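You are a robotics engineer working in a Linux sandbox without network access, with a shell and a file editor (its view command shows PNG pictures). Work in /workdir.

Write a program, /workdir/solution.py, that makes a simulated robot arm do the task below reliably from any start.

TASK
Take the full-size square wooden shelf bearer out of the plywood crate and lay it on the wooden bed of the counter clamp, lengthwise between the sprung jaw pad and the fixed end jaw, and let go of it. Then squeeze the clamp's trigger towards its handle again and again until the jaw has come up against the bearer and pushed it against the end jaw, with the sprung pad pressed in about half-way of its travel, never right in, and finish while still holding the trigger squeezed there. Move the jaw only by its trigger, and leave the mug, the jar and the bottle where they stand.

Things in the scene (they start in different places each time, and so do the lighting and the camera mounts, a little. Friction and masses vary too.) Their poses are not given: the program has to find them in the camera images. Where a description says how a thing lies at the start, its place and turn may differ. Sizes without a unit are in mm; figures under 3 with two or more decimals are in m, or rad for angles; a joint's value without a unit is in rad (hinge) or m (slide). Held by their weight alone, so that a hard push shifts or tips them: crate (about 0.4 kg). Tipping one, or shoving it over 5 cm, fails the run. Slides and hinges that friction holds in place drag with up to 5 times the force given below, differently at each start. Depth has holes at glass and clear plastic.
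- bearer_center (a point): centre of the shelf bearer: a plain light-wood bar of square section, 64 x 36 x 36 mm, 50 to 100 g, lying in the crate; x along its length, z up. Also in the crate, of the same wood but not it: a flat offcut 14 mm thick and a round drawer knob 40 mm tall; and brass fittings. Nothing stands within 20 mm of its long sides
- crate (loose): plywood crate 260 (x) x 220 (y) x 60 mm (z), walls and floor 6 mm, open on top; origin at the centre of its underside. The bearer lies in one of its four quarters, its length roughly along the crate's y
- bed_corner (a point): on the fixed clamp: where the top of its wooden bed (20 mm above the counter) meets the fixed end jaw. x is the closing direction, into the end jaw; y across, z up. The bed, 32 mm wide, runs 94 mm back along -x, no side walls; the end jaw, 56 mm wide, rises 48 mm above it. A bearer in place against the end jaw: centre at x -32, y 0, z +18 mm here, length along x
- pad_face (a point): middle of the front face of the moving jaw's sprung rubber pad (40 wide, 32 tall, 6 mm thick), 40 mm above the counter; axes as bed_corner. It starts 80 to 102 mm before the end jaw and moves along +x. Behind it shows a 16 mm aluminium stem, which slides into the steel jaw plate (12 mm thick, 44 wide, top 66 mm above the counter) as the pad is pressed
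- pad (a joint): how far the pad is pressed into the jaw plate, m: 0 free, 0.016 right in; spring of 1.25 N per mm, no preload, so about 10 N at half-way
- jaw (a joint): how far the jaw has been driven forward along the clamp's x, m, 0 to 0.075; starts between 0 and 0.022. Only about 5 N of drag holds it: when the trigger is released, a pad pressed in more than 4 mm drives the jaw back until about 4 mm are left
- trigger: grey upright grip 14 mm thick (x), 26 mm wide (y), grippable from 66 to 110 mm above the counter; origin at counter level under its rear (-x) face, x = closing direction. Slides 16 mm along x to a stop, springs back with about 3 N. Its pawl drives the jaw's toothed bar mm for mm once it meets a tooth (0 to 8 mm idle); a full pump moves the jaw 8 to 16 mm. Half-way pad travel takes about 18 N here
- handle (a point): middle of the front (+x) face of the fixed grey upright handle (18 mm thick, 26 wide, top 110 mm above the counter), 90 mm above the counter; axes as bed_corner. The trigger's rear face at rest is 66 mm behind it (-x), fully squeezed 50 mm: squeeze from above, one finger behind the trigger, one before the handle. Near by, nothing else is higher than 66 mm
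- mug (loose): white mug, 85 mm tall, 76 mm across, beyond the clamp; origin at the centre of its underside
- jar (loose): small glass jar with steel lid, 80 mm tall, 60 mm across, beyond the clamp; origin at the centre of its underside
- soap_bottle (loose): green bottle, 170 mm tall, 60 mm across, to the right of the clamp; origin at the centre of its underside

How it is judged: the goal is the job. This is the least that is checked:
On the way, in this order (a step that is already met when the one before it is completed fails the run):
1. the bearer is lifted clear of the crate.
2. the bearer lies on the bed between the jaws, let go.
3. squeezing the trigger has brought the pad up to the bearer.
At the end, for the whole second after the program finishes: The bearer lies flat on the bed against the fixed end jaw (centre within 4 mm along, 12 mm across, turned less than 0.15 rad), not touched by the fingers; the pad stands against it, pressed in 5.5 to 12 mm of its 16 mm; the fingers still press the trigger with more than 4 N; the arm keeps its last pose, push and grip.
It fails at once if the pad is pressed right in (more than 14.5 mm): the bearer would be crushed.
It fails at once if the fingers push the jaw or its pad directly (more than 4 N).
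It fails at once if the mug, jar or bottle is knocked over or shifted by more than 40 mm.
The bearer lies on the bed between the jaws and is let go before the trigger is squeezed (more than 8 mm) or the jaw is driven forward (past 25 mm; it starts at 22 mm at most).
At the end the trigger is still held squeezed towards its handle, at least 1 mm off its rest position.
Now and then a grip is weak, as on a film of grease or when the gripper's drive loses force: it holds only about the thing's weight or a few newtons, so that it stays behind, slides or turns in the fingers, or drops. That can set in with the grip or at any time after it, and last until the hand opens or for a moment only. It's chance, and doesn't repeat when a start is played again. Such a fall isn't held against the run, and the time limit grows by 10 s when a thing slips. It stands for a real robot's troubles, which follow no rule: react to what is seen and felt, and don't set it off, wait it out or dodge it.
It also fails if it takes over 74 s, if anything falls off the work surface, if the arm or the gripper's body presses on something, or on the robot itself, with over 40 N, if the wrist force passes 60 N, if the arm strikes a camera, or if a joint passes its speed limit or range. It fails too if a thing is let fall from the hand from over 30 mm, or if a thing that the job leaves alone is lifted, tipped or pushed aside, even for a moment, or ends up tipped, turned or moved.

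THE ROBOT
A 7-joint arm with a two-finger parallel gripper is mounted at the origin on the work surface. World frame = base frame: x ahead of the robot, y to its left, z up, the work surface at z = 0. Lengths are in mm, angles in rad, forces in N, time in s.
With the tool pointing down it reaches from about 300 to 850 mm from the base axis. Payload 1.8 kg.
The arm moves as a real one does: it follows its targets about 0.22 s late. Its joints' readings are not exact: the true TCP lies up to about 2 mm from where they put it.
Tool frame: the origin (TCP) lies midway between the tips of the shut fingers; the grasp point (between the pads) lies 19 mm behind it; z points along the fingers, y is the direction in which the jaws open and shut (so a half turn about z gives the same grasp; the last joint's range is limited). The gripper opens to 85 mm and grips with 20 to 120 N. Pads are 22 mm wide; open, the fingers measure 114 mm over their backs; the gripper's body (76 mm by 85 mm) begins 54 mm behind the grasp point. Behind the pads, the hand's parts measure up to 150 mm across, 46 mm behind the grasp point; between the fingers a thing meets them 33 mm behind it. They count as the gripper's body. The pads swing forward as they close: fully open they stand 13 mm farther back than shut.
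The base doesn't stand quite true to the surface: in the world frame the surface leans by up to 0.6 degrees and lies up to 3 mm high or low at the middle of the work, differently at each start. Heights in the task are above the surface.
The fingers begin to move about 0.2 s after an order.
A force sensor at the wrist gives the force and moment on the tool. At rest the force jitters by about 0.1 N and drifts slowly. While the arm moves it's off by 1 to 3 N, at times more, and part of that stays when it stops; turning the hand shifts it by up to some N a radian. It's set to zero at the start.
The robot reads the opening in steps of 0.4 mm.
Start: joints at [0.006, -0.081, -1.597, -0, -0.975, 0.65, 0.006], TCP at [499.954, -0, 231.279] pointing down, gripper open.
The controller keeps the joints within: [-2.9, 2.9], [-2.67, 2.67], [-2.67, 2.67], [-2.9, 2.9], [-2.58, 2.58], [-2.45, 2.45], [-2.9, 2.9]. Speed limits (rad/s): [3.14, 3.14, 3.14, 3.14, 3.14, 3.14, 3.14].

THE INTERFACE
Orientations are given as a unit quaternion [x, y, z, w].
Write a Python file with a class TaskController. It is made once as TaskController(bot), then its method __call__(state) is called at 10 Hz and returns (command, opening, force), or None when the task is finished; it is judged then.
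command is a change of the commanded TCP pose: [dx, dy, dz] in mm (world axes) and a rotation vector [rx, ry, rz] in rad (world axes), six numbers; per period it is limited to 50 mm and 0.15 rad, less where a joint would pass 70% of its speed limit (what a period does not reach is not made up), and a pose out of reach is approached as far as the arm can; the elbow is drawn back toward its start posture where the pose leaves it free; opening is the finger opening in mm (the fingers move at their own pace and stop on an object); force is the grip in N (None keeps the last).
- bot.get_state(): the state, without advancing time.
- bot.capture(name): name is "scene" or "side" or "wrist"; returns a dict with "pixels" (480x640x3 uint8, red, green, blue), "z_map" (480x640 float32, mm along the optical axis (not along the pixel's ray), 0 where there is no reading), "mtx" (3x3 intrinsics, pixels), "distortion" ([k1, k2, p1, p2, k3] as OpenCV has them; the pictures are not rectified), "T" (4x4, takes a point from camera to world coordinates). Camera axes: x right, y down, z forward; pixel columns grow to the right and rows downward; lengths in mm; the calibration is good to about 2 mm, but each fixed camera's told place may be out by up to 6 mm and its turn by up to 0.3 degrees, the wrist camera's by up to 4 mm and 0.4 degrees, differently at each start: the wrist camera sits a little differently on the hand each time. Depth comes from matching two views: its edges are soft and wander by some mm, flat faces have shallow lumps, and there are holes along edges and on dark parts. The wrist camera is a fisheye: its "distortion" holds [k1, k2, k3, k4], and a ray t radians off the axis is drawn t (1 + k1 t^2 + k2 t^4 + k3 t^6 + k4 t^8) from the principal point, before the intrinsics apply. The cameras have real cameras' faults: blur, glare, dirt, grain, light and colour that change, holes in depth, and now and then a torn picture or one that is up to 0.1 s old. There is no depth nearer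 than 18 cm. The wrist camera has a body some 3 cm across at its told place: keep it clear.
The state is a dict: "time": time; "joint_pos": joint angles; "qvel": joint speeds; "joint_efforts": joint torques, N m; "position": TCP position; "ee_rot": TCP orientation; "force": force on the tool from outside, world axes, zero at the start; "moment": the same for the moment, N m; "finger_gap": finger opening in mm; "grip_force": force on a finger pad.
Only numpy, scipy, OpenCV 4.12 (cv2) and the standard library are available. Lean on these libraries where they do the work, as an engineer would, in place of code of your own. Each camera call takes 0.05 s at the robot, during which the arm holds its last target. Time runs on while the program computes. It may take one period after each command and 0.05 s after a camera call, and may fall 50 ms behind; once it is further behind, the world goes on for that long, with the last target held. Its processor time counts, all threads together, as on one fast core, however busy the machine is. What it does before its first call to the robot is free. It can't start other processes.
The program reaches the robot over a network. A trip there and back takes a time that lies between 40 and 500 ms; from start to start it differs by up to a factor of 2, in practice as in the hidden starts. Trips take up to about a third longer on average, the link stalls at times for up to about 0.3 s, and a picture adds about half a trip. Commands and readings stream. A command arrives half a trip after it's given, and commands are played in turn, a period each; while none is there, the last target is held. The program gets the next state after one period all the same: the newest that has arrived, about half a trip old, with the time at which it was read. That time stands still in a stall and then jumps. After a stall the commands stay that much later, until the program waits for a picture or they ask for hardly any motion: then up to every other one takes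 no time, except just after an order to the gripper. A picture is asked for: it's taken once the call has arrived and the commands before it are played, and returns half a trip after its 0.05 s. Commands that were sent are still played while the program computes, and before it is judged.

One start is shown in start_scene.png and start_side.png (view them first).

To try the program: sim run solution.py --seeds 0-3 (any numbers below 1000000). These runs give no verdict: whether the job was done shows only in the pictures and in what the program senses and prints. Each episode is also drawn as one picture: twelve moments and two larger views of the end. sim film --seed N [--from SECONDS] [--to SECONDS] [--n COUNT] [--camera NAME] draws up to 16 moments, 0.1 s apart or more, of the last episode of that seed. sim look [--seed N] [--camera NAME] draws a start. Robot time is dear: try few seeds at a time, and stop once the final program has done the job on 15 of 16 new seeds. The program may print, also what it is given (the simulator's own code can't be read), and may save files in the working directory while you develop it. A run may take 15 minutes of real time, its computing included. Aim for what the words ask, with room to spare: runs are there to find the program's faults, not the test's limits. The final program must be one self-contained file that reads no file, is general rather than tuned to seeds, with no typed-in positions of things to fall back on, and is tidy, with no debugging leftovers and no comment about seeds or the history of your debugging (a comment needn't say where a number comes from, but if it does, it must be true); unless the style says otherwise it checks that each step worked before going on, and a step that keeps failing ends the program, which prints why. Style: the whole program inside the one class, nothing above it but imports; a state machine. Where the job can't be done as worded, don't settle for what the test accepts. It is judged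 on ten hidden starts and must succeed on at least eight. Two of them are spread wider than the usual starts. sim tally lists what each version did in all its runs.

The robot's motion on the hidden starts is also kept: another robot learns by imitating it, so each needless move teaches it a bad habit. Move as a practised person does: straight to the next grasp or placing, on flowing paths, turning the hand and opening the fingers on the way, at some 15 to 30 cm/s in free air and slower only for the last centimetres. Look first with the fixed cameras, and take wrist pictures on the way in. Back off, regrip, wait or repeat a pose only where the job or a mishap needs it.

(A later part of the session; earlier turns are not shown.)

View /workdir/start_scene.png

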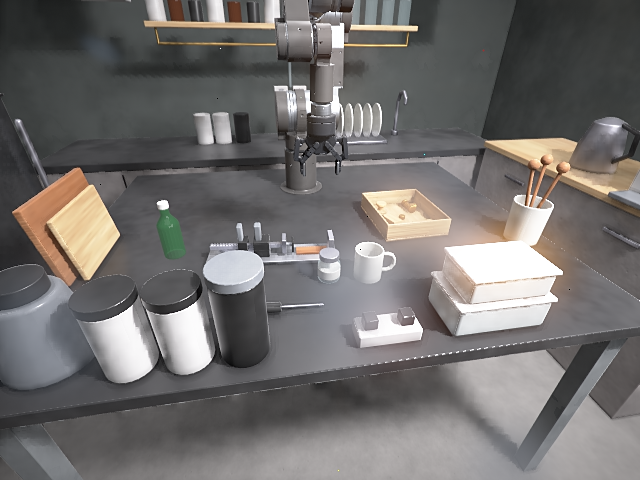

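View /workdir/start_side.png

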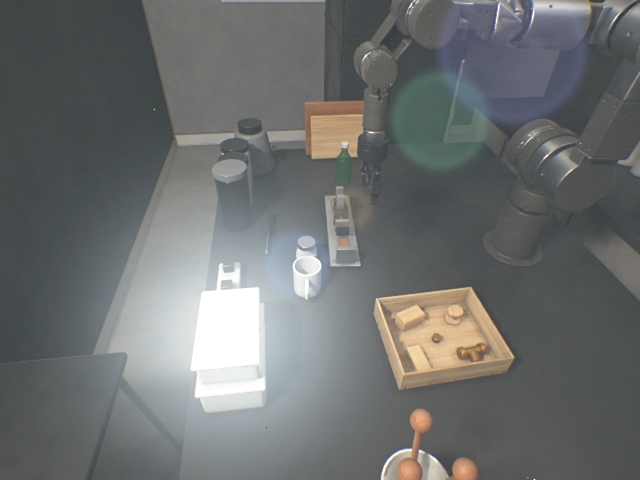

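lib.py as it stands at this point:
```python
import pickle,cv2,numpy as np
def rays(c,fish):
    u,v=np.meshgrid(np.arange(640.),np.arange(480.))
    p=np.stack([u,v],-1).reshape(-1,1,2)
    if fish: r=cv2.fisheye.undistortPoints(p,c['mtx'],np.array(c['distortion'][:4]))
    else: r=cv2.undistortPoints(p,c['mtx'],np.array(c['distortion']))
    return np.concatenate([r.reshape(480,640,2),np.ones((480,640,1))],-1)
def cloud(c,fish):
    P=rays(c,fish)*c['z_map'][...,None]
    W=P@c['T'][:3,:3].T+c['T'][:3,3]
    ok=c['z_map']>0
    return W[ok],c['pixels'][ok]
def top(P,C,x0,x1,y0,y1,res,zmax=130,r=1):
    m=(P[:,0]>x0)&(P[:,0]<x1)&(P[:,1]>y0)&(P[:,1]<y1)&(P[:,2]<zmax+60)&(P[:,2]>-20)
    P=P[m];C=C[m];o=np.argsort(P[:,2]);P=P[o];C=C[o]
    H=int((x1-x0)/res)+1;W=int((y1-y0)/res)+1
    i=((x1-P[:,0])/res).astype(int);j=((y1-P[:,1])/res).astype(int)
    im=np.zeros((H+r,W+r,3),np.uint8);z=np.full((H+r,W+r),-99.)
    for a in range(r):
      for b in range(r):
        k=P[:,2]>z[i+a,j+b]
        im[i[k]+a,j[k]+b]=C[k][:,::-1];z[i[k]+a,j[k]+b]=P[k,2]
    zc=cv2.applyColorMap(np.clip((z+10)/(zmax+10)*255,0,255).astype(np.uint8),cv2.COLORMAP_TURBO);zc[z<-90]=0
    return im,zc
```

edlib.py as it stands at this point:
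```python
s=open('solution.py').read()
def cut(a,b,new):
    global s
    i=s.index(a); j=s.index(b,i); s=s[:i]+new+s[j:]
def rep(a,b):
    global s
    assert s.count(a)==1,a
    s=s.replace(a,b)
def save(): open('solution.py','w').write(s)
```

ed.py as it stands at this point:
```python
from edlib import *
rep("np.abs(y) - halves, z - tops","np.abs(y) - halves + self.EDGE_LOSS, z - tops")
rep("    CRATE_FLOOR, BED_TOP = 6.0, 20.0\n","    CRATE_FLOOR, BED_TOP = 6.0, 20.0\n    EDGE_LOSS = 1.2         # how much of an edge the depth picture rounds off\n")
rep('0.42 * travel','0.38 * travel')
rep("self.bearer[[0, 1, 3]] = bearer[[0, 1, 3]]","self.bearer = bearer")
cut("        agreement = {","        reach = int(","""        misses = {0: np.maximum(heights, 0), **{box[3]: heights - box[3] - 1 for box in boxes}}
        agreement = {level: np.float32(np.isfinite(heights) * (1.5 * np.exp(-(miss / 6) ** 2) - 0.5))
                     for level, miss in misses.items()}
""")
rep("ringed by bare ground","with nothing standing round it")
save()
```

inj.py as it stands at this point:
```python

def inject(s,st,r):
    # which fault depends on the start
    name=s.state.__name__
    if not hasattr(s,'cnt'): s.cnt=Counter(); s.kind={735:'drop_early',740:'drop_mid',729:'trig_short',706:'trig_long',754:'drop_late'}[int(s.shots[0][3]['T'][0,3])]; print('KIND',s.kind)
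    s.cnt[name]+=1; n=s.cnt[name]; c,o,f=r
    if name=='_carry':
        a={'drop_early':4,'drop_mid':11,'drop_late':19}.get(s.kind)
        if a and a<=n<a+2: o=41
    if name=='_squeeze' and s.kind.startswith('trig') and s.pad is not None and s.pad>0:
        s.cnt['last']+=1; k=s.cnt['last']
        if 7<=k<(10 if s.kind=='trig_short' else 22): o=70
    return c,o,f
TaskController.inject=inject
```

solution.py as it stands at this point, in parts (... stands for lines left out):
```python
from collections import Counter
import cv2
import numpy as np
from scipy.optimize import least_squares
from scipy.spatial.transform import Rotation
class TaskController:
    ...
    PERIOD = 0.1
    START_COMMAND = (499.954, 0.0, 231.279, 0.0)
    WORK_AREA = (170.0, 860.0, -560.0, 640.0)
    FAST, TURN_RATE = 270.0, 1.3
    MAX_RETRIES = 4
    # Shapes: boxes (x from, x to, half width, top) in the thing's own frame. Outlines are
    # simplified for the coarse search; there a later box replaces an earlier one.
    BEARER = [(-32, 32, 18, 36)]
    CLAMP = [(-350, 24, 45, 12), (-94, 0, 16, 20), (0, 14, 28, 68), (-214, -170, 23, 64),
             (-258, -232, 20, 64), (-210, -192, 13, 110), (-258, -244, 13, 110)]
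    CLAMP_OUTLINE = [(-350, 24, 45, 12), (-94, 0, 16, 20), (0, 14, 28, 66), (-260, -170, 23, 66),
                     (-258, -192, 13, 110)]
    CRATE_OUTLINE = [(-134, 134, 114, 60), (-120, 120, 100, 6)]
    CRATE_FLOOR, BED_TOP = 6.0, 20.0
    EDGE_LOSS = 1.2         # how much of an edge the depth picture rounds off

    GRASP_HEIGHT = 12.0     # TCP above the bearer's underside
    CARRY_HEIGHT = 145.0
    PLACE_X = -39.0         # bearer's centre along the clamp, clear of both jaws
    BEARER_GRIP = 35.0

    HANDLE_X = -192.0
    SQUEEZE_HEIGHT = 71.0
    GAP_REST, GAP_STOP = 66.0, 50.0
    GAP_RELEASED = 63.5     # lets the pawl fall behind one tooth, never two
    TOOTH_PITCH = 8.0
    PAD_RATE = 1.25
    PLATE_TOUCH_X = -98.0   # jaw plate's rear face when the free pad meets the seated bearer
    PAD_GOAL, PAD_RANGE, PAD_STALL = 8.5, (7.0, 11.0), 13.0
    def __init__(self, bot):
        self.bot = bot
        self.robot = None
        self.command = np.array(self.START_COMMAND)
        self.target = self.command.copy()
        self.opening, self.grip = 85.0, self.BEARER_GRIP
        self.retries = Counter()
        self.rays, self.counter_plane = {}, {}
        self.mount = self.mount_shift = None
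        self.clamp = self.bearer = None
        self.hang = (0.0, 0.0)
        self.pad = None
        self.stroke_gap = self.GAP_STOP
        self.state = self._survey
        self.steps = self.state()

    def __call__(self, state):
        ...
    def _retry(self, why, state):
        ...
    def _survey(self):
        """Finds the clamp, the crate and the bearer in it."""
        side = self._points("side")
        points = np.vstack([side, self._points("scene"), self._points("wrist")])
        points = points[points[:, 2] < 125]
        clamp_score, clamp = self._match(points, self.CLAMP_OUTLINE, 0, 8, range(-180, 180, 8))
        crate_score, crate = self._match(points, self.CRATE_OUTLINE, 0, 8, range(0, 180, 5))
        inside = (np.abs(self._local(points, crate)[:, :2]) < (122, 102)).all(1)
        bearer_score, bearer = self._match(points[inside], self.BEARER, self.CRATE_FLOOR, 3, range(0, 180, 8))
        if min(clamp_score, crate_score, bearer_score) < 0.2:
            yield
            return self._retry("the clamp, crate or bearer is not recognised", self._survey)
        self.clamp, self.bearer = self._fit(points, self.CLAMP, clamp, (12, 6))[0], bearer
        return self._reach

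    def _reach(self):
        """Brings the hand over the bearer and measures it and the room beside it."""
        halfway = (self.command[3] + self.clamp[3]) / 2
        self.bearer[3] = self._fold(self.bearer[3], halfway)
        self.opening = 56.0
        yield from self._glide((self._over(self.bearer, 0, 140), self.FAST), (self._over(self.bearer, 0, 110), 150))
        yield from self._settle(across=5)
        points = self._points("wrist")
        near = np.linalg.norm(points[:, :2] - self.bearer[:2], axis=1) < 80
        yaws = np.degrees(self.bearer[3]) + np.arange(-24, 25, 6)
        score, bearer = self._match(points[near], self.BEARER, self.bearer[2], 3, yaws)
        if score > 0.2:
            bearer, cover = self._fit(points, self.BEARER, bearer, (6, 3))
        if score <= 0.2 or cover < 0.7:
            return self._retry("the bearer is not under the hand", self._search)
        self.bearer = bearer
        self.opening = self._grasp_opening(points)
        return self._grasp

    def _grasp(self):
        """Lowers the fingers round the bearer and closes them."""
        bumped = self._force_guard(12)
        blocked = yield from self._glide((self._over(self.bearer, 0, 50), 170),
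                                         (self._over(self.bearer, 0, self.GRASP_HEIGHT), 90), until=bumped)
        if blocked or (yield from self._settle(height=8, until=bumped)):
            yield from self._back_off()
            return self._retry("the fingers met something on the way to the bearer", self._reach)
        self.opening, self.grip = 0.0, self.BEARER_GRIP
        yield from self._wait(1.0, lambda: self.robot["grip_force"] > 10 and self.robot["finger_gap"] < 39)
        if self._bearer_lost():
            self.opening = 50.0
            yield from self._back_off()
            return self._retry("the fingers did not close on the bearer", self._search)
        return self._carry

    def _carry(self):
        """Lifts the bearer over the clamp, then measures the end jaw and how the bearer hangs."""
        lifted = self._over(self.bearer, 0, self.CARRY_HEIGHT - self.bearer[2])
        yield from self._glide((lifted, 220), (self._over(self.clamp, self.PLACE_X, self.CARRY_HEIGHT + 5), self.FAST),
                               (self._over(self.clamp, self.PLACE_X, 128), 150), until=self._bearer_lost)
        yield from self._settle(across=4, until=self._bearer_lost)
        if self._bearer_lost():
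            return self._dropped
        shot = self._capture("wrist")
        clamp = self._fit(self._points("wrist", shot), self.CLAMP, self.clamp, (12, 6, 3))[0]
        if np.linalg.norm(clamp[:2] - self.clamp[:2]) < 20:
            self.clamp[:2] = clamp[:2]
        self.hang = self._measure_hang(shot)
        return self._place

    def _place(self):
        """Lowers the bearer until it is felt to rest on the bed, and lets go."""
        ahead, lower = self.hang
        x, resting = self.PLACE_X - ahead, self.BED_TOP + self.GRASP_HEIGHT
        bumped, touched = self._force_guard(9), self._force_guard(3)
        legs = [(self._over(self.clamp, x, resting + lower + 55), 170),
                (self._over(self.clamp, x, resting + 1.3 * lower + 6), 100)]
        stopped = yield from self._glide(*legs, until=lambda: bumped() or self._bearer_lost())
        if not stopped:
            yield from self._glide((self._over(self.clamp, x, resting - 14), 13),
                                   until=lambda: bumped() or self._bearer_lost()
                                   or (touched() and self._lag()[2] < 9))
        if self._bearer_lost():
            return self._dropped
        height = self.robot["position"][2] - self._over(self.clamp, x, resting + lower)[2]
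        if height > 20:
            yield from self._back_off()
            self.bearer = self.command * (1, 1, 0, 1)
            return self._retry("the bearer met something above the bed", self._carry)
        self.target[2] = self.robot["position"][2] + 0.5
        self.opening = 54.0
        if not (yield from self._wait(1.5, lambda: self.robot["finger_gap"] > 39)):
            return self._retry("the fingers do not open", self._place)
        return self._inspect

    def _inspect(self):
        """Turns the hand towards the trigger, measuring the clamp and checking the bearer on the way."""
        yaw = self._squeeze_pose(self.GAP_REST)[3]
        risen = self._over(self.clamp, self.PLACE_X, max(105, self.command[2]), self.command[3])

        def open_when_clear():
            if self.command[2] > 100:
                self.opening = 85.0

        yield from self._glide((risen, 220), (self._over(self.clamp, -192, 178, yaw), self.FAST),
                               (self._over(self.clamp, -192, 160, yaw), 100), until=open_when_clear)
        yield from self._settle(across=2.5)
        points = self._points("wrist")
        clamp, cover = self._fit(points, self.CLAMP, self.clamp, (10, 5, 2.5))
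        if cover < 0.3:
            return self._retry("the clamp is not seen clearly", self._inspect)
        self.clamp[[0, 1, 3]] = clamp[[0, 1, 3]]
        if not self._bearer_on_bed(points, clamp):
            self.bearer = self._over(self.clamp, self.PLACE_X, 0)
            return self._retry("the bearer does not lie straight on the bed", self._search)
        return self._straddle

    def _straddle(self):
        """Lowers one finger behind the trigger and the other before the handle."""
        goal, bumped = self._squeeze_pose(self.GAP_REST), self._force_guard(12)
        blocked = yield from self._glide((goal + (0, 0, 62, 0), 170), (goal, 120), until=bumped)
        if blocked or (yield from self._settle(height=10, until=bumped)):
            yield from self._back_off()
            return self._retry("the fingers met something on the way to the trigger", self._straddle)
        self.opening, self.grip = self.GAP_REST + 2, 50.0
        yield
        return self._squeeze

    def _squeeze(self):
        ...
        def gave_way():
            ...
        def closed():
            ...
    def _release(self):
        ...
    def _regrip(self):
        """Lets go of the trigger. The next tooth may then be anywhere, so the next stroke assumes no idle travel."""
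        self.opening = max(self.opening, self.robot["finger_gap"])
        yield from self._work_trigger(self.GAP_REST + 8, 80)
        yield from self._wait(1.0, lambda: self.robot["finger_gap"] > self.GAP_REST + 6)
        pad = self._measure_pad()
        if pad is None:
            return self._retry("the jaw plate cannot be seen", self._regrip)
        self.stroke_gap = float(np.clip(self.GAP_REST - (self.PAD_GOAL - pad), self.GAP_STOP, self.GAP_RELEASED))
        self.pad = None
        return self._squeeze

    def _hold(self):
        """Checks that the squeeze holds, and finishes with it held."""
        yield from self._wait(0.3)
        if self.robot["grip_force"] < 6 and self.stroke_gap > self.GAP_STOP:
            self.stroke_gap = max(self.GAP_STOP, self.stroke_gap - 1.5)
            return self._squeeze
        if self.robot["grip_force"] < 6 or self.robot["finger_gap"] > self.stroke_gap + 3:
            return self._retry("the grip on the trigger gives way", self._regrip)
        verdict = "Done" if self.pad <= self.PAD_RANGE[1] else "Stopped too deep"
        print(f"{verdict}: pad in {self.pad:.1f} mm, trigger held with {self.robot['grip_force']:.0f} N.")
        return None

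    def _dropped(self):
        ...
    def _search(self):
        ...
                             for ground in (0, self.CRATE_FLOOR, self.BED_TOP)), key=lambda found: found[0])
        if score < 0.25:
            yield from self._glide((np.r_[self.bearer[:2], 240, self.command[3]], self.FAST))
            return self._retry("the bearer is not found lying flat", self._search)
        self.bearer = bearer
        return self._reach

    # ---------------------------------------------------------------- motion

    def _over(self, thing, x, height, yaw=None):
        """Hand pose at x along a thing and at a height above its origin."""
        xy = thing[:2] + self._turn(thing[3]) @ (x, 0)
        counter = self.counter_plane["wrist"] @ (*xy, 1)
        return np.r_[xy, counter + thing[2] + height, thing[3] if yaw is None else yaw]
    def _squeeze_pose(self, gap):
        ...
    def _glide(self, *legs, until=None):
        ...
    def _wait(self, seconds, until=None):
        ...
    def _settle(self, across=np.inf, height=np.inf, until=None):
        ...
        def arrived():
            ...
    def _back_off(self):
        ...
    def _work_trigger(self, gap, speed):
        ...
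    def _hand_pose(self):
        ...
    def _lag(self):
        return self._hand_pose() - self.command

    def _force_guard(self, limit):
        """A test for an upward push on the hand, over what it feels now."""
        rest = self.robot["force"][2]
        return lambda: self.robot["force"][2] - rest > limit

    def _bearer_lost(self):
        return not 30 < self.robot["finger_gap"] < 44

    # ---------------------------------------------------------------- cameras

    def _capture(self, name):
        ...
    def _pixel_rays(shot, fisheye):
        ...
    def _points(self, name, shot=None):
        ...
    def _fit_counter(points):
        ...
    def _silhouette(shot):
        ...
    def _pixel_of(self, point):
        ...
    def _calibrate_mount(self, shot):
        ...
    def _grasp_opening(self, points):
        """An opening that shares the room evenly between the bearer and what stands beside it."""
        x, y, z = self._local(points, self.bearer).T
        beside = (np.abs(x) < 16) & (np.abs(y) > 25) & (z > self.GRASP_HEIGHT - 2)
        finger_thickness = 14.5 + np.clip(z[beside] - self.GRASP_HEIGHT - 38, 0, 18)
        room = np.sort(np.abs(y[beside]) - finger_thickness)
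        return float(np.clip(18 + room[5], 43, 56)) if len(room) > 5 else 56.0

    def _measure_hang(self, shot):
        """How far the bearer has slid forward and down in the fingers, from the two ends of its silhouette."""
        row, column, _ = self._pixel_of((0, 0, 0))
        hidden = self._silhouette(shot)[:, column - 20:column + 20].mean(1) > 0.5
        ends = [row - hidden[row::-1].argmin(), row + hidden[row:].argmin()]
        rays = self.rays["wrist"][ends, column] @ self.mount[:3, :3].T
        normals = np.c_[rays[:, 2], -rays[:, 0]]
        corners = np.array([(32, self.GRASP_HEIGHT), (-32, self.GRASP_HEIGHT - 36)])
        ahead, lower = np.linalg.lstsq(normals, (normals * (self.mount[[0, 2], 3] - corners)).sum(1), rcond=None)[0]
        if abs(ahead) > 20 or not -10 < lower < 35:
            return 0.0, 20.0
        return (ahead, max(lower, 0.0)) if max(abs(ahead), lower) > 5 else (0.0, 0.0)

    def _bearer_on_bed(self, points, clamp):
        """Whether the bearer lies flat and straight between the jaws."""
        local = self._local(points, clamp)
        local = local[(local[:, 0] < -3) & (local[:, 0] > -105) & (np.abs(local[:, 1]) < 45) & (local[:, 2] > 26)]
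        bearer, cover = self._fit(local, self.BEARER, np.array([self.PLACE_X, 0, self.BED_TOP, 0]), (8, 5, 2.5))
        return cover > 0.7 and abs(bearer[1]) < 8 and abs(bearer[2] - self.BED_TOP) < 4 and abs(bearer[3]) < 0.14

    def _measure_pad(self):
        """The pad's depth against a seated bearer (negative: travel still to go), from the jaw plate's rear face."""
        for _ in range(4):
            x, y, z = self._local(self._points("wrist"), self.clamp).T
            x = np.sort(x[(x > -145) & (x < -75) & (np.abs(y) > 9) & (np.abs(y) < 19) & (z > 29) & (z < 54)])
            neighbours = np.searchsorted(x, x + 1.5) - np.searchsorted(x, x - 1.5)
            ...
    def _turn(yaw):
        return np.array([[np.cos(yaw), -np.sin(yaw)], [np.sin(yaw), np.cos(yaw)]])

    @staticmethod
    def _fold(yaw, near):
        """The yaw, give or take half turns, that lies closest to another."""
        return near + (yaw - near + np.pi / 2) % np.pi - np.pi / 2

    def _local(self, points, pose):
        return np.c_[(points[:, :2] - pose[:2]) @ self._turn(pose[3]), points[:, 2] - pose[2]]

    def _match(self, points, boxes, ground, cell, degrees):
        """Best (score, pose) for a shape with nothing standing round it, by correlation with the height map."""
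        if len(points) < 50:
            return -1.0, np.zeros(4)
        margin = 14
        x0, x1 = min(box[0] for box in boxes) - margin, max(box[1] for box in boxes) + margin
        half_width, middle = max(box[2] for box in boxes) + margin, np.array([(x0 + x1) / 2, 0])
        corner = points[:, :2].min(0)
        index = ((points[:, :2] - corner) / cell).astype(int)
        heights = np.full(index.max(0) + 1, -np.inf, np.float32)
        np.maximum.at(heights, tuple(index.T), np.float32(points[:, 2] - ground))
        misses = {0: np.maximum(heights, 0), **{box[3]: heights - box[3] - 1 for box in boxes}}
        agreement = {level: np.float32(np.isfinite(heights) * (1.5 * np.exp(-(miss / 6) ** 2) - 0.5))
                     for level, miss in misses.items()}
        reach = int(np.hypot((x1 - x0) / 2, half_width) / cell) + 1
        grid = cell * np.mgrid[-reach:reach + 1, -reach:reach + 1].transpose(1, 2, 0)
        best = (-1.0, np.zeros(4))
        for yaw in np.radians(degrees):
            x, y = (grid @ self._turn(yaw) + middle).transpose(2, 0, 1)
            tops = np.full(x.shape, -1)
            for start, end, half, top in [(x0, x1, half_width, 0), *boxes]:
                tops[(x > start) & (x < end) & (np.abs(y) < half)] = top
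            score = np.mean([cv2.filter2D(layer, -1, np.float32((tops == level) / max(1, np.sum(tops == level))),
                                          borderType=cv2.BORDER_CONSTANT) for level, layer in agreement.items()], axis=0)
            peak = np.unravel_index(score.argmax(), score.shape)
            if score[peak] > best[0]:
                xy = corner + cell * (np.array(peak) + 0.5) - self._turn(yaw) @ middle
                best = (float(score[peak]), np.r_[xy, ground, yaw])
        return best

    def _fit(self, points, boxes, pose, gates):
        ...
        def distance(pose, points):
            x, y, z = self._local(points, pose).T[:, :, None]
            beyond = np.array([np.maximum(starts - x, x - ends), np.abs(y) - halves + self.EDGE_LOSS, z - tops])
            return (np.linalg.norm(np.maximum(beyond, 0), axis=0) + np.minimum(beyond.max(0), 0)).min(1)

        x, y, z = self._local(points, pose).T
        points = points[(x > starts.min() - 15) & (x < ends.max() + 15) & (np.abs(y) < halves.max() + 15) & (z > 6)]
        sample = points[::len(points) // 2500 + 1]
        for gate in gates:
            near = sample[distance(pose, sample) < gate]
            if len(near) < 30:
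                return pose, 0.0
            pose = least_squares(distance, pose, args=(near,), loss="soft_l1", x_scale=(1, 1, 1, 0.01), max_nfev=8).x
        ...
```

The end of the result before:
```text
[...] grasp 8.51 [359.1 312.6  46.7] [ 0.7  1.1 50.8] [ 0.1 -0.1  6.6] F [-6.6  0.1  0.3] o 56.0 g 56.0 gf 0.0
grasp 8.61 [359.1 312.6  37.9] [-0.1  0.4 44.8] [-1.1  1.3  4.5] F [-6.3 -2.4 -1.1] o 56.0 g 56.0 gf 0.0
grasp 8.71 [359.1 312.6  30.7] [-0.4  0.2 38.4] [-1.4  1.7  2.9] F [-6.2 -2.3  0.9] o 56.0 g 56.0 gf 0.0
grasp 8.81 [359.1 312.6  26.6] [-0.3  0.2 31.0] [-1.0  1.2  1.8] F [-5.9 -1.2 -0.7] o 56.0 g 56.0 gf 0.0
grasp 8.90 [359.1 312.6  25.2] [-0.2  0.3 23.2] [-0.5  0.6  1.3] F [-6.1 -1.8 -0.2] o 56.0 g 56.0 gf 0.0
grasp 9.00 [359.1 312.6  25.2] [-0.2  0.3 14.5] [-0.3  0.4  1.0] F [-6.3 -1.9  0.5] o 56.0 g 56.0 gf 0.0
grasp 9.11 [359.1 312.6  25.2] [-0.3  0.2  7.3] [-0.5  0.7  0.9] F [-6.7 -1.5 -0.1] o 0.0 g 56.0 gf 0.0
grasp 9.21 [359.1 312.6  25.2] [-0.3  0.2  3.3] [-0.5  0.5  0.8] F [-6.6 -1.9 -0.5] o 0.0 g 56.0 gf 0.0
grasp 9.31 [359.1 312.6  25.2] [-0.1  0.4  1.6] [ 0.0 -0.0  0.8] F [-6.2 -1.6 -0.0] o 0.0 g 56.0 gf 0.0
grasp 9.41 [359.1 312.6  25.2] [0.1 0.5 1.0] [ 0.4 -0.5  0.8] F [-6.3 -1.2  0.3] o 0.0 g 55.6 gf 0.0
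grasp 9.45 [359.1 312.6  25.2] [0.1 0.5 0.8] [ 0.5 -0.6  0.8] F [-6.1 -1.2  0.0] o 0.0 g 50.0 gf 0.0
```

```bash
cd /workdir; cat > t5.py <<'E'
from lib import *
import sys,glob
from solution import TaskController as T
np.set_printoptions(suppress=True,precision=2)
for f in sys.argv[1:] or sorted(glob.glob('d/r_*')):
    log,shots,c,pl,mount,sh=pickle.load(open(f,'rb'))
    class B:
        def capture(s,n): return s.s
    b=B();t=T(b);t.mount=mount;t.mount_shift=sh
    cl=[]
    for s in shots[:3]: b.s=s[3]; cl.append(t._points(s[0]))
    o=[]
    for P in (np.vstack(cl),cl[0]):
        P=P[P[:,2]<125]
        cs,cp=t._match(P,t.CLAMP_OUTLINE,0,8,range(-180,180,8)); c2=t._match(P,t.CLAMP_OUTLINE,0,8,np.degrees(cp[3])+np.arange(24,340,8))[0]
        ks,k=t._match(P,t.CRATE_OUTLINE,0,8,range(0,180,5)); k2=t._match(P,t.CRATE_OUTLINE,0,8,np.degrees(k[3])+np.arange(25,160,5))[0]
        Q=P[(abs(t._local(P,k)[:,:2])<(122,102)).all(1)]
        bs,bp=t._match(Q,t.BEARER,6,3,range(0,180,8)); b2=t._match(Q[np.linalg.norm(Q[:,:2]-bp[:2],axis=1)>45],t.BEARER,6,3,range(0,180,8))[0]
        o.append(np.array([cs,c2,ks,k2,bs,b2]))
    b.s=shots[3][3]; Q=t._points('wrist'); Q=Q[(abs(t._local(Q,k)[:,:2])<(122,102)).all(1)]
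    bs,bp=t._match(Q,t.BEARER,6,3,range(0,180,8)); b2,p2=t._match(Q[np.linalg.norm(Q[:,:2]-bp[:2],axis=1)>45],t.BEARER,6,3,range(0,180,8))
    print(f,*o,'wrist %.2f %.2f cover %.2f'%(bs,b2,t._fit(Q,t.BEARER,p2,(6,3))[1]))
E
python3 t5.py
```

```text
d/r_706_889.pkl [0.44 0.12 0.38 0.24 0.76 0.49] [0.28 0.1  0.26 0.22 0.45 0.29] wrist 0.82 0.58 cover 0.58
d/r_729_879.pkl [0.43 0.13 0.3  0.25 0.57 0.38] [0.26 0.11 0.31 0.25 0.44 0.37] wrist 0.73 0.51 cover 0.62
d/r_735_863.pkl [0.37 0.06 0.33 0.23 0.62 0.38] [0.22 0.11 0.29 0.21 0.52 0.38] wrist 0.71 0.48 cover 0.53
d/r_740_882.pkl [0.39 0.12 0.3  0.25 0.56 0.42] [0.17 0.09 0.24 0.18 0.46 0.4 ] wrist 0.82 0.61 cover 0.50
d/r_754_855.pkl [0.44 0.14 0.33 0.23 0.65 0.39] [0.22 0.1  0.24 0.2  0.44 0.29] wrist 0.81 0.62 cover 0.61
```

```bash
cd /workdir; cp solution.py keep.py; for v in "0 6 3" "10 6 3" "10 4 3" "10 4 4" "16 4 4" "10 3 4"; do set -- $v; echo "ring $1 sigma $2 cell $3"; mkdir -p tmpv; sed -e "s/np.maximum(heights, 0)/np.maximum(heights - $1, 0)/" -e "s#(miss / 6)#(miss / $2)#" keep.py > tmpv/solution.py; cp lib.py tmpv; sed "s/BEARER,6,3/BEARER,6,$3/g" t5.py > tmpv/t5.py; python3 tmpv/t5.py; done
```

```text
ring 0 sigma 6 cell 3
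d/r_706_889.pkl [0.44 0.12 0.38 0.24 0.76 0.49] [0.28 0.1  0.26 0.22 0.45 0.29] wrist 0.82 0.58 cover 0.58
d/r_729_879.pkl [0.43 0.13 0.3  0.25 0.57 0.38] [0.26 0.11 0.31 0.25 0.44 0.37] wrist 0.73 0.51 cover 0.62
d/r_735_863.pkl [0.37 0.06 0.33 0.23 0.62 0.38] [0.22 0.11 0.29 0.21 0.52 0.38] wrist 0.71 0.48 cover 0.53
d/r_740_882.pkl [0.39 0.12 0.3  0.25 0.56 0.42] [0.17 0.09 0.24 0.18 0.46 0.4 ] wrist 0.82 0.61 cover 0.50
d/r_754_855.pkl [0.44 0.14 0.33 0.23 0.65 0.39] [0.22 0.1  0.24 0.2  0.44 0.29] wrist 0.81 0.62 cover 0.61
ring 10 sigma 6 cell 3
d/r_706_889.pkl [0.54 0.21 0.46 0.35 0.8  0.53] [0.34 0.18 0.31 0.28 0.5  0.33] wrist 0.81 0.61 cover 0.58
d/r_729_879.pkl [0.54 0.23 0.35 0.33 0.61 0.44] [0.32 0.2  0.36 0.3  0.48 0.43] wrist 0.78 0.58 cover 0.62
d/r_735_863.pkl [0.51 0.15 0.4  0.32 0.65 0.43] [0.32 0.19 0.33 0.33 0.55 0.43] wrist 0.71 0.48 cover 0.53
d/r_740_882.pkl [0.49 0.2  0.37 0.34 0.25 0.27] [0.25 0.15 0.29 0.29 0.49 0.43] wrist 0.82 0.61 cover 0.59
d/r_754_855.pkl [0.53 0.23 0.38 0.35 0.71 0.45] [0.29 0.18 0.29 0.28 0.47 0.37] wrist 0.81 0.63 cover 0.61
ring 10 sigma 4 cell 3
d/r_706_889.pkl [0.46 0.16 0.36 0.29 0.78 0.49] [0.27 0.12 0.21 0.2  0.44 0.31] wrist 0.79 0.59 cover 0.58
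d/r_729_879.pkl [0.46 0.18 0.26 0.26 0.58 0.4 ] [0.25 0.15 0.27 0.23 0.43 0.37] wrist 0.76 0.53 cover 0.62
d/r_735_863.pkl [0.43 0.08 0.32 0.25 0.61 0.4 ] [0.25 0.14 0.28 0.24 0.42 0.41] wrist 0.47 0.45 cover 0.50
d/r_740_882.pkl [0.39 0.14 0.25 0.24 0.25 0.26] [0.16 0.11 0.23 0.19 0.45 0.35] wrist 0.80 0.58 cover 0.59
d/r_754_855.pkl [0.44 0.18 0.3  0.29 0.67 0.42] [0.23 0.13 0.22 0.2  0.36 0.25] wrist 0.61 0.54 cover 0.61
ring 10 sigma 4 cell 4
d/r_706_889.pkl [0.46 0.16 0.36 0.29 0.8  0.5 ] [0.27 0.12 0.21 0.2  0.57 0.39] wrist 0.82 0.61 cover 0.58
d/r_729_879.pkl [0.46 0.18 0.26 0.26 0.61 0.44] [0.25 0.15 0.27 0.23 0.52 0.44] wrist 0.74 0.54 cover 0.62
d/r_735_863.pkl [0.43 0.08 0.32 0.25 0.65 0.44] [0.25 0.14 0.28 0.24 0.51 0.45] wrist 0.51 0.47 cover 0.53
d/r_740_882.pkl [0.39 0.14 0.25 0.24 0.25 0.26] [0.16 0.11 0.23 0.19 0.53 0.45] wrist 0.82 0.60 cover 0.50
d/r_754_855.pkl [0.44 0.18 0.3  0.29 0.7  0.45] [0.23 0.13 0.22 0.2  0.45 0.28] wrist 0.66 0.55 cover 0.58
ring 16 sigma 4 cell 4
d/r_706_889.pkl [0.48 0.19 0.37 0.3  0.81 0.51] [0.27 0.14 0.22 0.21 0.57 0.39] wrist 0.82 0.61 cover 0.58
d/r_729_879.pkl [0.48 0.21 0.26 0.29 0.56 0.35] [0.26 0.17 0.27 0.25 0.52 0.44] wrist 0.74 0.54 cover 0.62
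d/r_735_863.pkl [0.45 0.1  0.32 0.26 0.67 0.44] [0.26 0.15 0.28 0.24 0.52 0.45] wrist 0.51 0.47 cover 0.53
d/r_740_882.pkl [0.43 0.2  0.26 0.25 0.25 0.27] [0.2  0.11 0.23 0.19 0.51 0.45] wrist 0.82 0.61 cover 0.52
d/r_754_855.pkl [0.45 0.21 0.3  0.29 0.72 0.46] [0.23 0.15 0.23 0.2  0.45 0.28] wrist 0.66 0.55 cover 0.58
ring 10 sigma 3 cell 4
d/r_706_889.pkl [0.39 0.12 0.29 0.24 0.77 0.46] [0.21 0.1  0.16 0.14 0.48 0.25] wrist 0.79 0.38 cover 0.59
d/r_729_879.pkl [0.38 0.13 0.22 0.22 0.51 0.31] [0.2  0.11 0.2  0.19 0.38 0.3 ] wrist 0.64 0.37 cover 0.64
d/r_735_863.pkl [0.35 0.07 0.25 0.2  0.61 0.41] [0.2  0.13 0.23 0.17 0.47 0.42] wrist 0.44 0.42 cover 0.80
d/r_740_882.pkl [0.31 0.1  0.19 0.17 0.52 0.44] [0.1  0.1  0.18 0.14 0.46 0.39] wrist 0.81 0.57 cover 0.50
d/r_754_855.pkl [0.35 0.14 0.24 0.24 0.66 0.43] [0.18 0.11 0.18 0.13 0.39 0.26] wrist 0.63 0.53 cover 0.58
```

```bash
cd /workdir; cat > ed.py <<'E'
from edlib import *
cut("            score = np.mean([cv2","            peak =","""            layers = [cv2.filter2D(layer, -1, np.float32((tops == level) / max(1, np.sum(tops == level))),
                                   borderType=cv2.BORDER_CONSTANT) for level, layer in agreement.items()]
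            score = (np.mean(layers, axis=0) + np.min(layers, axis=0)) / 2
""")
save()
E
python3 ed.py; cp solution.py keep.py;  for v in "0 6 60 134 114 120 100" "5 6 60 134 114 120 100" "5 6 57 134 114 120 100" "5 6 57 132 112 122 102"; do set -- $v; echo "$v"; sed -e "s/np.maximum(heights, 0)/np.maximum(heights - $1, 0)/" -e "s#(miss / 6)#(miss / $2)#" -e "s/(-134, 134, 114, 60), (-120, 120, 100, 6)/(-$4,$4,$5,$3),(-$6,$6,$7,6)/" keep.py > tmpv/solution.py; sed "s/^        o.append/        k3=t._match(P[np.linalg.norm(P[:,:2]-k[:2],axis=1)>170],t.CRATE_OUTLINE,0,8,range(0,180,5))[0]; o.append/; s/ks,k2,/ks,k2,k3,/" t5.py > tmpv/t5.py; python3 tmpv/t5.py; done
```

```text
0 6 60 134 114 120 100
d/r_706_889.pkl [0.35 0.06 0.36 0.09 0.03 0.68 0.44] [0.18 0.04 0.22 0.08 0.02 0.42 0.26] wrist 0.75 0.47 cover 0.58
d/r_729_879.pkl [0.36 0.01 0.25 0.13 0.02 0.44 0.27] [0.21 0.05 0.27 0.17 0.03 0.43 0.3 ] wrist 0.64 0.40 cover 0.62
d/r_735_863.pkl [ 0.31 -0.01  0.29  0.13  0.03  0.51  0.28] [0.13 0.03 0.28 0.11 0.03 0.49 0.29] wrist 0.71 0.42 cover 0.53
d/r_740_882.pkl [0.33 0.06 0.26 0.1  0.03 0.46 0.33] [0.07 0.02 0.22 0.1  0.03 0.42 0.32] wrist 0.76 0.44 cover 0.50
d/r_754_855.pkl [0.35 0.02 0.32 0.12 0.03 0.59 0.27] [0.14 0.03 0.21 0.11 0.04 0.43 0.24] wrist 0.77 0.48 cover 0.61
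5 6 60 134 114 120 100
d/r_706_889.pkl [0.38 0.08 0.4  0.14 0.03 0.75 0.45] [0.2  0.06 0.24 0.12 0.03 0.47 0.28] wrist 0.76 0.48 cover 0.58
d/r_729_879.pkl [0.45 0.04 0.32 0.17 0.03 0.5  0.28] [0.23 0.08 0.3  0.19 0.05 0.47 0.33] wrist 0.72 0.43 cover 0.62
d/r_735_863.pkl [ 0.37 -0.01  0.32  0.17  0.04  0.55  0.3 ] [0.16 0.05 0.31 0.16 0.04 0.52 0.31] wrist 0.71 0.42 cover 0.53
d/r_740_882.pkl [0.36 0.08 0.29 0.15 0.04 0.5  0.35] [0.1  0.03 0.25 0.15 0.05 0.46 0.34] wrist 0.77 0.45 cover 0.59
d/r_754_855.pkl [0.38 0.05 0.35 0.17 0.04 0.64 0.28] [0.17 0.05 0.23 0.15 0.06 0.46 0.26] wrist 0.77 0.48 cover 0.59
5 6 57 134 114 120 100
d/r_706_889.pkl [0.38 0.08 0.42 0.18 0.03 0.75 0.45] [0.2  0.06 0.34 0.21 0.04 0.47 0.28] wrist 0.76 0.48 cover 0.58
d/r_729_879.pkl [0.45 0.04 0.35 0.22 0.04 0.5  0.28] [0.23 0.08 0.38 0.25 0.05 0.47 0.33] wrist 0.72 0.43 cover 0.62
d/r_735_863.pkl [ 0.37 -0.01  0.34  0.2   0.04  0.55  0.3 ] [0.16 0.05 0.36 0.19 0.04 0.52 0.31] wrist 0.71 0.42 cover 0.53
d/r_740_882.pkl [0.36 0.08 0.33 0.22 0.04 0.5  0.35] [0.1  0.03 0.32 0.21 0.05 0.46 0.34] wrist 0.77 0.45 cover 0.59
d/r_754_855.pkl [0.38 0.05 0.38 0.18 0.04 0.65 0.3 ] [0.17 0.05 0.31 0.22 0.05 0.46 0.25] wrist 0.76 0.47 cover 0.59
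5 6 57 132 112 122 102
d/r_706_889.pkl [0.38 0.08 0.4  0.22 0.03 0.75 0.45] [0.2  0.06 0.32 0.21 0.04 0.47 0.28] wrist 0.76 0.48 cover 0.58
d/r_729_879.pkl [0.45 0.04 0.3  0.22 0.03 0.5  0.29] [0.23 0.08 0.36 0.22 0.04 0.47 0.33] wrist 0.72 0.43 cover 0.62
d/r_735_863.pkl [ 0.37 -0.01  0.32  0.22  0.03  0.55  0.3 ] [0.16 0.05 0.36 0.2  0.04 0.52 0.31] wrist 0.71 0.42 cover 0.53
d/r_740_882.pkl [0.36 0.08 0.3  0.23 0.03 0.5  0.35] [0.1  0.03 0.32 0.22 0.04 0.46 0.34] wrist 0.77 0.45 cover 0.59
d/r_754_855.pkl [0.38 0.05 0.35 0.2  0.04 0.65 0.29] [0.17 0.05 0.29 0.22 0.04 0.46 0.25] wrist 0.76 0.49 cover 0.59
```

```bash
cd /workdir; cat > ed.py <<'E'
from edlib import *
rep("np.maximum(heights, 0)","np.maximum(heights - 5, 0)")
rep("(-134, 134, 114, 60)","(-134, 134, 114, 58)")
rep("BEARER_GRIP = 35.0","BEARER_GRIP = 32.0")
rep("        self.clamp = self.bearer = None\n","        self.clamp = self.bearer = self.free_force = None\n        self.decoys = []\n")
cut("        inside = (np.abs(self._local(points, crate)","        self.clamp, self.bearer = self._fit",'''        if min(clamp_score, crate_score) < 0.12:
            yield
            return self._retry("the clamp or the crate is not recognised", self._survey)
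        bearer_score, bearer = self._match(self._within(points, crate, 150), self.BEARER, self.CRATE_FLOOR, 3, range(0, 180, 8))
        if bearer_score < 0.25:
            yield from self._glide((self._over(crate, 0, 230, self.command[3]), self.FAST))
            yield from self._settle(across=5, height=5)
            return self._retry("the bearer is not seen in the crate", self._survey)
''')
cut("        near = np.linalg.norm(points[:, :2] - self.bearer[:2], axis=1) < 80","        self.opening = self._grasp_opening",'''        yaws = np.degrees(self.bearer[3]) + np.arange(-24, 25, 6)
        rough = self._match(self._within(points, self.bearer, 70), self.BEARER, self.bearer[2], 3, yaws)[1]
        bearer, cover = self._fit(points, self.BEARER, rough, (6, 3))
        if cover < 0.8:
            bearer, cover = self._fit(points, self.BEARER, np.r_[rough, 0, 0], (10, 6, 3))
        if cover < 0.8:
            if self.bearer[3] in self.decoys:
                pass
            self.decoys.append(self.bearer)
            return self._retry("what is under the hand is not the bearer", self._search)
        self.bearer = bearer[:4]
'''.replace("            if self.bearer[3] in self.decoys:\n                pass\n",""))
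rep("self._settle(height=8, until=bumped)","self._settle(height=15, until=bumped)")
cut("        shot = self._capture(\"wrist\")\n        clamp =","    def _inspect(self)",'''        shot = self._capture("wrist")
        self.hang = self._measure_hang(shot)
        if self.hang is None:
            return self._dropped
        clamp, cover = self._fit(self._points("wrist", shot), self.CLAMP, self.clamp, (12, 6, 3))
        if cover < 0.08 or np.linalg.norm(clamp[:2] - self.clamp[:2]) > 25:
            self.bearer = self.command * (1, 1, 0, 1)
            return self._retry("the end jaw is not seen clearly", self._carry)
        self.clamp[:2] = clamp[:2]
        return self._place

    def _place(self):
        """Lowers the bearer until it is felt to rest on the bed."""
        ahead, lower = self.hang
        x, resting = self.PLACE_X - ahead, self.BED_TOP + self.GRASP_HEIGHT
        bumped, touched = self._force_guard(9), self._force_guard(2.2)

        def stop():
            return bumped() or self._bearer_lost() or (touched() and self._lag()[2] < 8)

        if not (yield from self._glide((self._over(self.clamp, x, resting + lower + 55), 170),
                                       (self._over(self.clamp, x, resting + 1.3 * lower + 3.5), 100), until=stop)):
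            yield from self._glide((self._over(self.clamp, x, resting - 7), 20 if lower else 12), until=stop)
        if self._bearer_lost():
            return self._dropped
        if self.robot["position"][2] - self._over(self.clamp, x, resting + lower)[2] > 18:
            yield from self._back_off()
            self.bearer = self.command * (1, 1, 0, 1)
            return self._retry("the bearer met something above the bed", self._carry)
        self.target[2] = self.robot["position"][2]
        return self._let_go

    def _let_go(self):
        """Opens the fingers just enough to leave the bearer."""
        self.opening = 54.0
        if not (yield from self._wait(1.5, lambda: self.robot["finger_gap"] > 39)):
            return self._retry("the fingers do not open", self._let_go)
        return self._inspect

''')
rep("""        self.opening, self.grip = self.GAP_REST + 2, 50.0
""","""        self.free_force = self.robot["force"]
        self.opening, self.grip = self.GAP_REST + 2, 50.0
""")
cut("        if self.robot[\"grip_force\"] < 6 and self.stroke_gap","    # ---------------------------------------------------------------- motion",'''        force = self._trigger_force()
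        if self.robot["finger_gap"] > self.stroke_gap + 3 or (force < 7.5 and self.stroke_gap <= self.GAP_STOP):
            return self._retry("the grip on the trigger gives way", self._regrip)
        if force < 7.5:
            # The jaw's drag alone holds the pad: bring the pawl up to its tooth.
            self.stroke_gap, self.pad = max(self.GAP_STOP, self.stroke_gap - 1.5), None
            return self._squeeze
        verdict = "Done" if self.pad <= self.PAD_RANGE[1] else "Stopped too deep"
        print(f"{verdict}: pad in {self.pad:.1f} mm, trigger held with {force:.0f} N.")
        return None

    def _dropped(self):
        """Stops above where the bearer slipped away."""
        self.opening, self.decoys = 56.0, []
        yield from self._back_off()
        return self._retry("the bearer slipped from the fingers", self._search)

    def _search(self):
        """Looks for the bearer between the hand and where it last lay: in the crate, on the counter or on the bed."""
        yield from self._settle(across=5, height=10)
        points = np.vstack([self._points(name) for name in ("side", "scene", "wrist")])
        middle, span = (self.bearer + self.command) / 2, np.linalg.norm((self.bearer - self.command)[:2])
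        points = self._within(points[points[:, 2] < 100], middle, span / 2 + 260)
        for decoy in self.decoys:
            points = points[np.linalg.norm(points[:, :2] - decoy[:2], axis=1) > 25]
        score, bearer = max((self._match(points, self.BEARER, ground, 4, range(0, 180, 12))
                             for ground in (0, self.CRATE_FLOOR, self.BED_TOP)), key=lambda found: found[0])
        if score < 0.2:
            self.decoys = []
            yield from self._glide((np.r_[middle[:2], 240, self.command[3]], self.FAST))
            return self._retry("the bearer is not found lying flat", self._search)
        self.bearer = bearer
        return self._reach

''')
rep('''    def _bearer_lost(self):''','''    def _trigger_force(self):
        """The rear finger's push: the pads' mean force, corrected by what the wrist feels along the clamp."""
        push = (self.robot["force"] - self.free_force)[:2] @ self._turn(self.clamp[3])[:, 0]
        return self.robot["grip_force"] - push / 2

    def _bearer_lost(self):''')
cut("    def _measure_hang","    def _bearer_on_bed",'''    def _measure_hang(self, shot):
        """How far the bearer has slid forward and down in the fingers, from its silhouette; None if it is gone."""
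        row, column, _ = self._pixel_of((0, 0, 0))
        hidden = self._silhouette(shot)[:, column - 20:column + 20].mean(1) > 0.5
        if not hidden[row]:
            return None
        ends = [row - hidden[row::-1].argmin(), row + hidden[row:].argmin()]
        rays = self.rays["wrist"][ends, column] @ self.mount[:3, :3].T
        normals = np.c_[rays[:, 2], -rays[:, 0]]
        corners = np.array([(32, self.GRASP_HEIGHT), (-32, self.GRASP_HEIGHT - 36)])
        offsets = (normals * (self.mount[[0, 2], 3] - corners)).sum(1)
        if hidden[row:].all():
            # No gap shows between the bearer and the palm, so it has not slid down.
            ahead, lower = offsets[0] / normals[0, 0], 0.0
        else:
            ahead, lower = np.linalg.solve(normals, offsets)
        if abs(ahead) > 20 or not -12 < lower < 35:
            return 0.0, 20.0
        return (ahead, max(lower, 0.0)) if max(abs(ahead), lower) > 4 else (0.0, 0.0)

''')
cut("    def _local(self","    def _match(self",'''    def _local(self, points, pose):
        """Points in a thing's frame. Two further entries in the pose are its slopes along and across."""
        flat = (points[:, :2] - pose[:2]) @ self._turn(pose[3])
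        return np.c_[flat, points[:, 2] - pose[2] - (flat @ pose[4:] if len(pose) > 4 else 0)]

    @staticmethod
    def _within(points, centre, radius):
        return points[np.linalg.norm(points[:, :2] - centre[:2], axis=1) < radius]

''')
rep('x_scale=(1, 1, 1, 0.01), max_nfev=8).x','max_nfev=8,\n                                 x_scale=np.where(np.arange(len(pose)) < 3, 1, 0.01)).x')
rep("        self.pad = None\n        self.stroke_gap","        self.pad = None\n        self.stroke_gap")
save()
E
python3 ed.py
cat > inj.py <<'E'

def inject(s,st,r):
    name=s.state.__name__
    if not hasattr(s,'cnt'): s.cnt=Counter(); s.kind={735:'drop_crate',740:'askew',729:'trig_short',706:'drop_clamp',754:'shallow'}[int(s.shots[0][3]['T'][0,3])]; print('KIND',s.kind)
    s.cnt[name]+=1; n=s.cnt[name]; c,o,f=r
    if name=='_carry' and s.kind=='drop_crate' and 7<=n<9: o=41
    if name=='_place' and s.kind=='drop_clamp' and 4<=n<6: o=41
    if s.kind=='askew':
        if name=='_place' and n<=3: c=np.array(c)+[3,0,0,0,0,.07]
        if name=='_inspect' and 7<=n<10: c=np.array(c)-[3,0,0,0,0,.07]
    if s.kind=='shallow':
        if name=='_grasp' and n==2: c=np.array(c)+[4,-5,11,0,0,0]
        if name=='_carry' and n==8: c=np.array(c)-[4,-5,11,0,0,0]
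    if name=='_squeeze' and s.kind.startswith('trig') and s.pad is not None and s.pad>0:
        s.cnt['last']+=1; k=s.cnt['last']
        if 7<=k<10: o=70
    return c,o,f
TaskController.inject=inject
E
cat solution.py devtail.py inj.py > dev.py; sim run dev.py --seeds 0-4
```

```text
seed 0: ran (24.94 s, 0.57 s of it while the program computed)
  peaks (forces smoothed over 0.04 s; joint_speed as a share of its limit): {'wrist_N': 21.97, 'joint_speed': 0.43}
  printed:
      match 0.37 [485.44  98.16   0.     1.33]
      match 0.34 [390.   372.     0.     0.61]
      match 0.56 [364.59 298.72   6.     0.56]
      fit 0.70 [485.977  96.449   0.039   1.284]
    0.0 _reach
    KIND drop_crate
      match 0.71 [365.18 296.27   6.     0.45]
      fit 1.05 [362.855 295.171   3.752   0.477]
    2.9 _grasp
    4.7 _carry
    5.9 _dropped
    6.4 s: the bearer slipped from the fingers, trying again.
      match 0.26 [352.01 319.63   0.     0.84]
      match 0.75 [352.01 319.63   6.     0.84]
      match 0.30 [320.01 227.63  20.     2.09]
    6.4 _reach
      match 0.70 [349.84 320.21   6.     0.73]
      fit 1.05 [349.378 320.257   3.666   0.686]
    8.2 _grasp
    9.9 _carry
      hang (0.0, 0.0) shift -1.6 open 53.54315902191957
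      fit 0.21 [486.539  93.129  -0.657   1.281]
    12.3 _place
    14.5 _let_go
    14.8 _inspect
      fit 0.61 [485.805  96.73    0.276   1.289]
      fit 1.14 [-37.853  -0.635  20.061   0.004]
    17.1 _straddle
      pad -7.27 gap 50.3 cmd 50.0 gf 15.7 lim 50 handle -193.3 F [-0.6  2.2 22.2]
      pad 0.59 gap 50.3 cmd 50.0 gf 15.8 lim 50 handle -193.3 F [ 0.7  0.  16.5]
      pad 7.88 gap 50.7 cmd 50.1 gf 23.8 lim 31 handle -193.3 F [-1.1 -2.  17. ]
    22.9 _hold
    Done: pad in 7.9 mm, trigger held with 25 N.
    23.4 None
       grasp F [-4. -2. -0.] [1. 1. 3.]
       place F [-1. -1. -1.] [0. 0. 1.]
       squeeze F [-5. -5. -0.] [ 0.  0. 26.]
    d/r_735_863.pkl
seed 1: stopped at 19.39 s: the force at the wrist passed 60 N (19.39 s, 0.57 s of it while the program computed)
  peaks (forces smoothed over 0.04 s; joint_speed as a share of its limit): {'wrist_N': 60.71, 'joint_speed': 0.39}
  printed:
      match 0.36 [571.63  -8.92   0.     1.88]
      match 0.32 [422.   348.05   0.     0.17]
      match 0.52 [485.27 334.68   6.     1.82]
      fit 0.71 [582.534 -14.269   0.168   1.842]
    0.0 _reach
    KIND askew
      match 0.76 [485.99 332.74   6.     1.71]
      fit 1.06 [485.073 331.665   5.565   1.716]
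    3.0 _grasp
    4.7 _carry
      hang (0.0, 0.0) shift 2.9 open 56.0
      fit 0.20 [584.253 -16.722   0.421   1.844]
    7.4 _place
    9.4 _let_go
    9.7 _inspect
      fit 0.62 [581.676 -15.085   0.741   1.847]
      fit 1.12 [-42.148  -8.324  19.893   0.208]
    13.3 s: the bearer does not lie straight on the bed, trying again.
    13.3 _search
      match 0.17 [854.61  69.36   0.     2.09]
      match 0.12 [ 482.61 -398.64    6.      2.09]
      match 0.57 [606.61 -66.64  20.     0.  ]
    14.9 _reach
      match 0.55 [598.37 -65.95  20.     0.31]
      fit 0.80 [593.473 -67.8    20.561   0.446]
      fit 0.83 [592.352 -65.417  20.49    0.42    0.004  -0.005]
    18.1 _grasp
seed 2: ran (24.84 s, 0.46 s of it while the program computed)
  peaks (forces smoothed over 0.04 s; joint_speed as a share of its limit): {'wrist_N': 20.21, 'joint_speed': 0.56}
  printed:
      match 0.45 [629.44  34.29   0.     1.33]
      match 0.34 [574.01 348.13   0.     0.  ]
      match 0.51 [510.48 304.79   6.     2.93]
      fit 0.72 [625.491  29.053   0.097   1.331]
    0.0 _reach
    KIND trig_short
      match 0.76 [508.02 297.15   6.    -0.21]
      fit 1.03 [506.117 299.103   7.118  -0.264]
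    2.7 _grasp
    4.5 _carry
      hang (np.float64(1.9877943040976613), np.float64(6.122023420784933)) shift 0.0 open 56.0
      fit 0.21 [628.735  25.914   0.242   1.323]
    7.0 _place
    8.9 _let_go
    9.3 _inspect
      fit 0.60 [625.775  29.526  -0.342   1.329]
      fit 1.12 [-39.436  -2.731  20.105   0.003]
    11.6 _straddle
      pad -14.51 gap 50.3 cmd 50.0 gf 18.7 lim 50 handle -191.8 F [-1.   8.7 13.4]
      pad -6.67 gap 50.3 cmd 50.0 gf 18.9 lim 50 handle -191.8 F [ 0.7  9.  14.9]
      pad 1.35 gap 50.3 cmd 50.0 gf 21.2 lim 50 handle -191.9 F [-0.8 11.9 16.5]
    19.0 s: the grip on the trigger gives way, trying again.
    19.0 _regrip
      pad 8.23 gap 73.9 cmd 74.0 gf 0.0 lim 34 handle -184.9 F [ 0.3 -0.   0.3]
      pad 8.3 gap 64.1 cmd 63.5 gf 5.4 lim 34 handle -191.8 F [0.1 7.2 0.2]
    20.6 _hold
      pad 8.24 gap 62.7 cmd 62.0 gf 5.1 lim 34 handle -191.7 F [-0.   8.2  6.8]
      pad 8.19 gap 60.9 cmd 60.5 gf 7.4 lim 34 handle -191.8 F [-0.5  9.4  7.8]
      pad 8.4 gap 59.5 cmd 59.0 gf 19.8 lim 34 handle -191.9 F [-0.8  9.6 -0.3]
    Done: pad in 8.4 mm, trigger held with 17 N.
    23.3 None
       grasp F [-1. -1. -0.] [1. 1. 1.]
       place F [-1. -1. -1.] [0. 1. 1.]
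       squeeze F [-1. -3. -4.] [ 1. 14. 22.]
    d/r_729_879.pkl
seed 3: ran (30.48 s, 0.63 s of it while the program computed)
  peaks (forces smoothed over 0.04 s; joint_speed as a share of its limit): {'wrist_N': 21.05, 'joint_speed': 0.52}
  printed:
      match 0.38 [576.31 -49.06   0.     1.61]
      match 0.42 [574.   244.04   0.     2.88]
      match 0.78 [510.57 209.62   6.     2.65]
      fit 0.62 [575.288 -49.274  -0.01    1.622]
    0.0 _reach
    KIND drop_clamp
      match 0.77 [511.16 209.33   6.    -0.49]
      fit 1.03 [509.111 210.853   5.376  -0.521]
    2.5 _grasp
    4.3 _carry
      hang (0.0, 0.0) shift -0.2 open 56.0
      fit 0.21 [574.25  -50.637   0.473   1.625]
    7.3 _place
    8.5 _dropped
    9.4 s: the bearer slipped from the fingers, trying again.
    9.4 _search
      match 0.61 [492.03 -97.27   0.     1.88]
      match 0.39 [648.03 266.73   6.     1.47]
      match 0.26 [704.03 290.73  20.     1.47]
    9.6 _reach
      match 0.78 [489.6  -96.53   0.     1.99]
      fit 1.08 [490.444 -99.333   0.378   1.977]
    11.3 _grasp
    13.1 _carry
      hang (0.0, 0.0) shift -0.2 open 44.77546693696399
      fit 0.21 [574.871 -50.566   0.464   1.621]
    14.8 _place
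    16.8 _let_go
    17.2 _inspect
      fit 0.62 [575.485 -49.244   1.039   1.621]
      fit 1.16 [-39.208  -0.353  20.058   0.01 ]
    19.6 _straddle
      pad -23.02 gap 50.3 cmd 50.0 gf 9.4 lim 50 handle -193.0 F [ 0.  -2.8 -2.1]
      pad -14.84 gap 50.0 cmd 50.0 gf 7.6 lim 50 handle -193.1 F [ -2.8  -5.8 -14.8]
      pad -7.12 gap 50.0 cmd 50.0 gf 8.8 lim 50 handle -193.2 F [ 1.7 -3.9 -8.9]
      pad 1.05 gap 50.0 cmd 50.0 gf 9.3 lim 50 handle -193.1 F [ -4.2  -5.8 -14.9]
      pad 8.16 gap 50.7 cmd 50.5 gf 17.9 lim 24 handle -193.3 F [  3.   -5.9 -19.4]
    28.4 _hold
    Done: pad in 8.2 mm, trigger held with 21 N.
    28.9 None
       grasp F [-4. -1. -1.] [0. 1. 1.]
       place F [-1. -0. -1.] [1. 1. 2.]
       squeeze F [ -4.  -7. -16.] [3. 0. 8.]
    d/r_706_889.pkl
seed 4: ran (21.49 s, 0.47 s of it while the program computed)
  peaks (forces smoothed over 0.04 s; joint_speed as a share of its limit): {'wrist_N': 25.35, 'joint_speed': 0.55}
  printed:
      match 0.38 [629.44 -13.82   0.     1.33]
      match 0.37 [438.01 292.02   0.     2.97]
      match 0.65 [369.75 257.7    6.     2.37]
      fit 0.67 [624.586 -17.413  -0.042   1.328]
    0.0 _reach
    KIND shallow
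      match 0.75 [371.2  255.32   6.    -0.98]
      fit 1.05 [369.279 258.459   5.151  -0.97 ]
    2.7 _grasp
    4.7 _carry
      hang (np.float64(-5.553506052244085), np.float64(11.706737464132349)) shift -0.2 open 56.0
      fit 0.21 [625.527 -17.918   0.242   1.327]
    7.8 _place
    9.9 _let_go
    10.3 _inspect
      fit 0.62 [626.427 -17.915   0.553   1.326]
      fit 1.12 [-39.256  -0.899  20.017   0.012]
    12.6 _straddle
      pad -14.88 gap 50.7 cmd 50.0 gf 14.8 lim 50 handle -192.7 F [ 1.7 14.  -1. ]
      pad -6.91 gap 50.3 cmd 50.0 gf 15.4 lim 50 handle -192.6 F [-1.7  8.  18.3]
      pad 0.92 gap 50.7 cmd 50.0 gf 17.9 lim 50 handle -192.5 F [-1.6 10.3 10.3]
      pad 8.27 gap 51.0 cmd 50.4 gf 24.9 lim 29 handle -192.6 F [-1.7  8.3 11.6]
    19.6 _hold
    Done: pad in 8.3 mm, trigger held with 22 N.
    20.0 None
       grasp F [-0. -1. -2.] [2. 2. 1.]
       place F [-2. -1. -1.] [1. 1. 1.]
       squeeze F [-2. -3. -7.] [ 2. 11. 24.]
    d/r_754_855.pkl
seed 0 drawn, picture: /workdir/pics/film_21_0.png
seed 1 drawn, picture: /workdir/pics/film_21_1.png
seed 2 drawn, picture: /workdir/pics/film_21_2.png
seed 3 drawn, picture: /workdir/pics/film_21_3.png
seed 4 drawn, picture: /workdir/pics/film_21_4.png
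5 run
```

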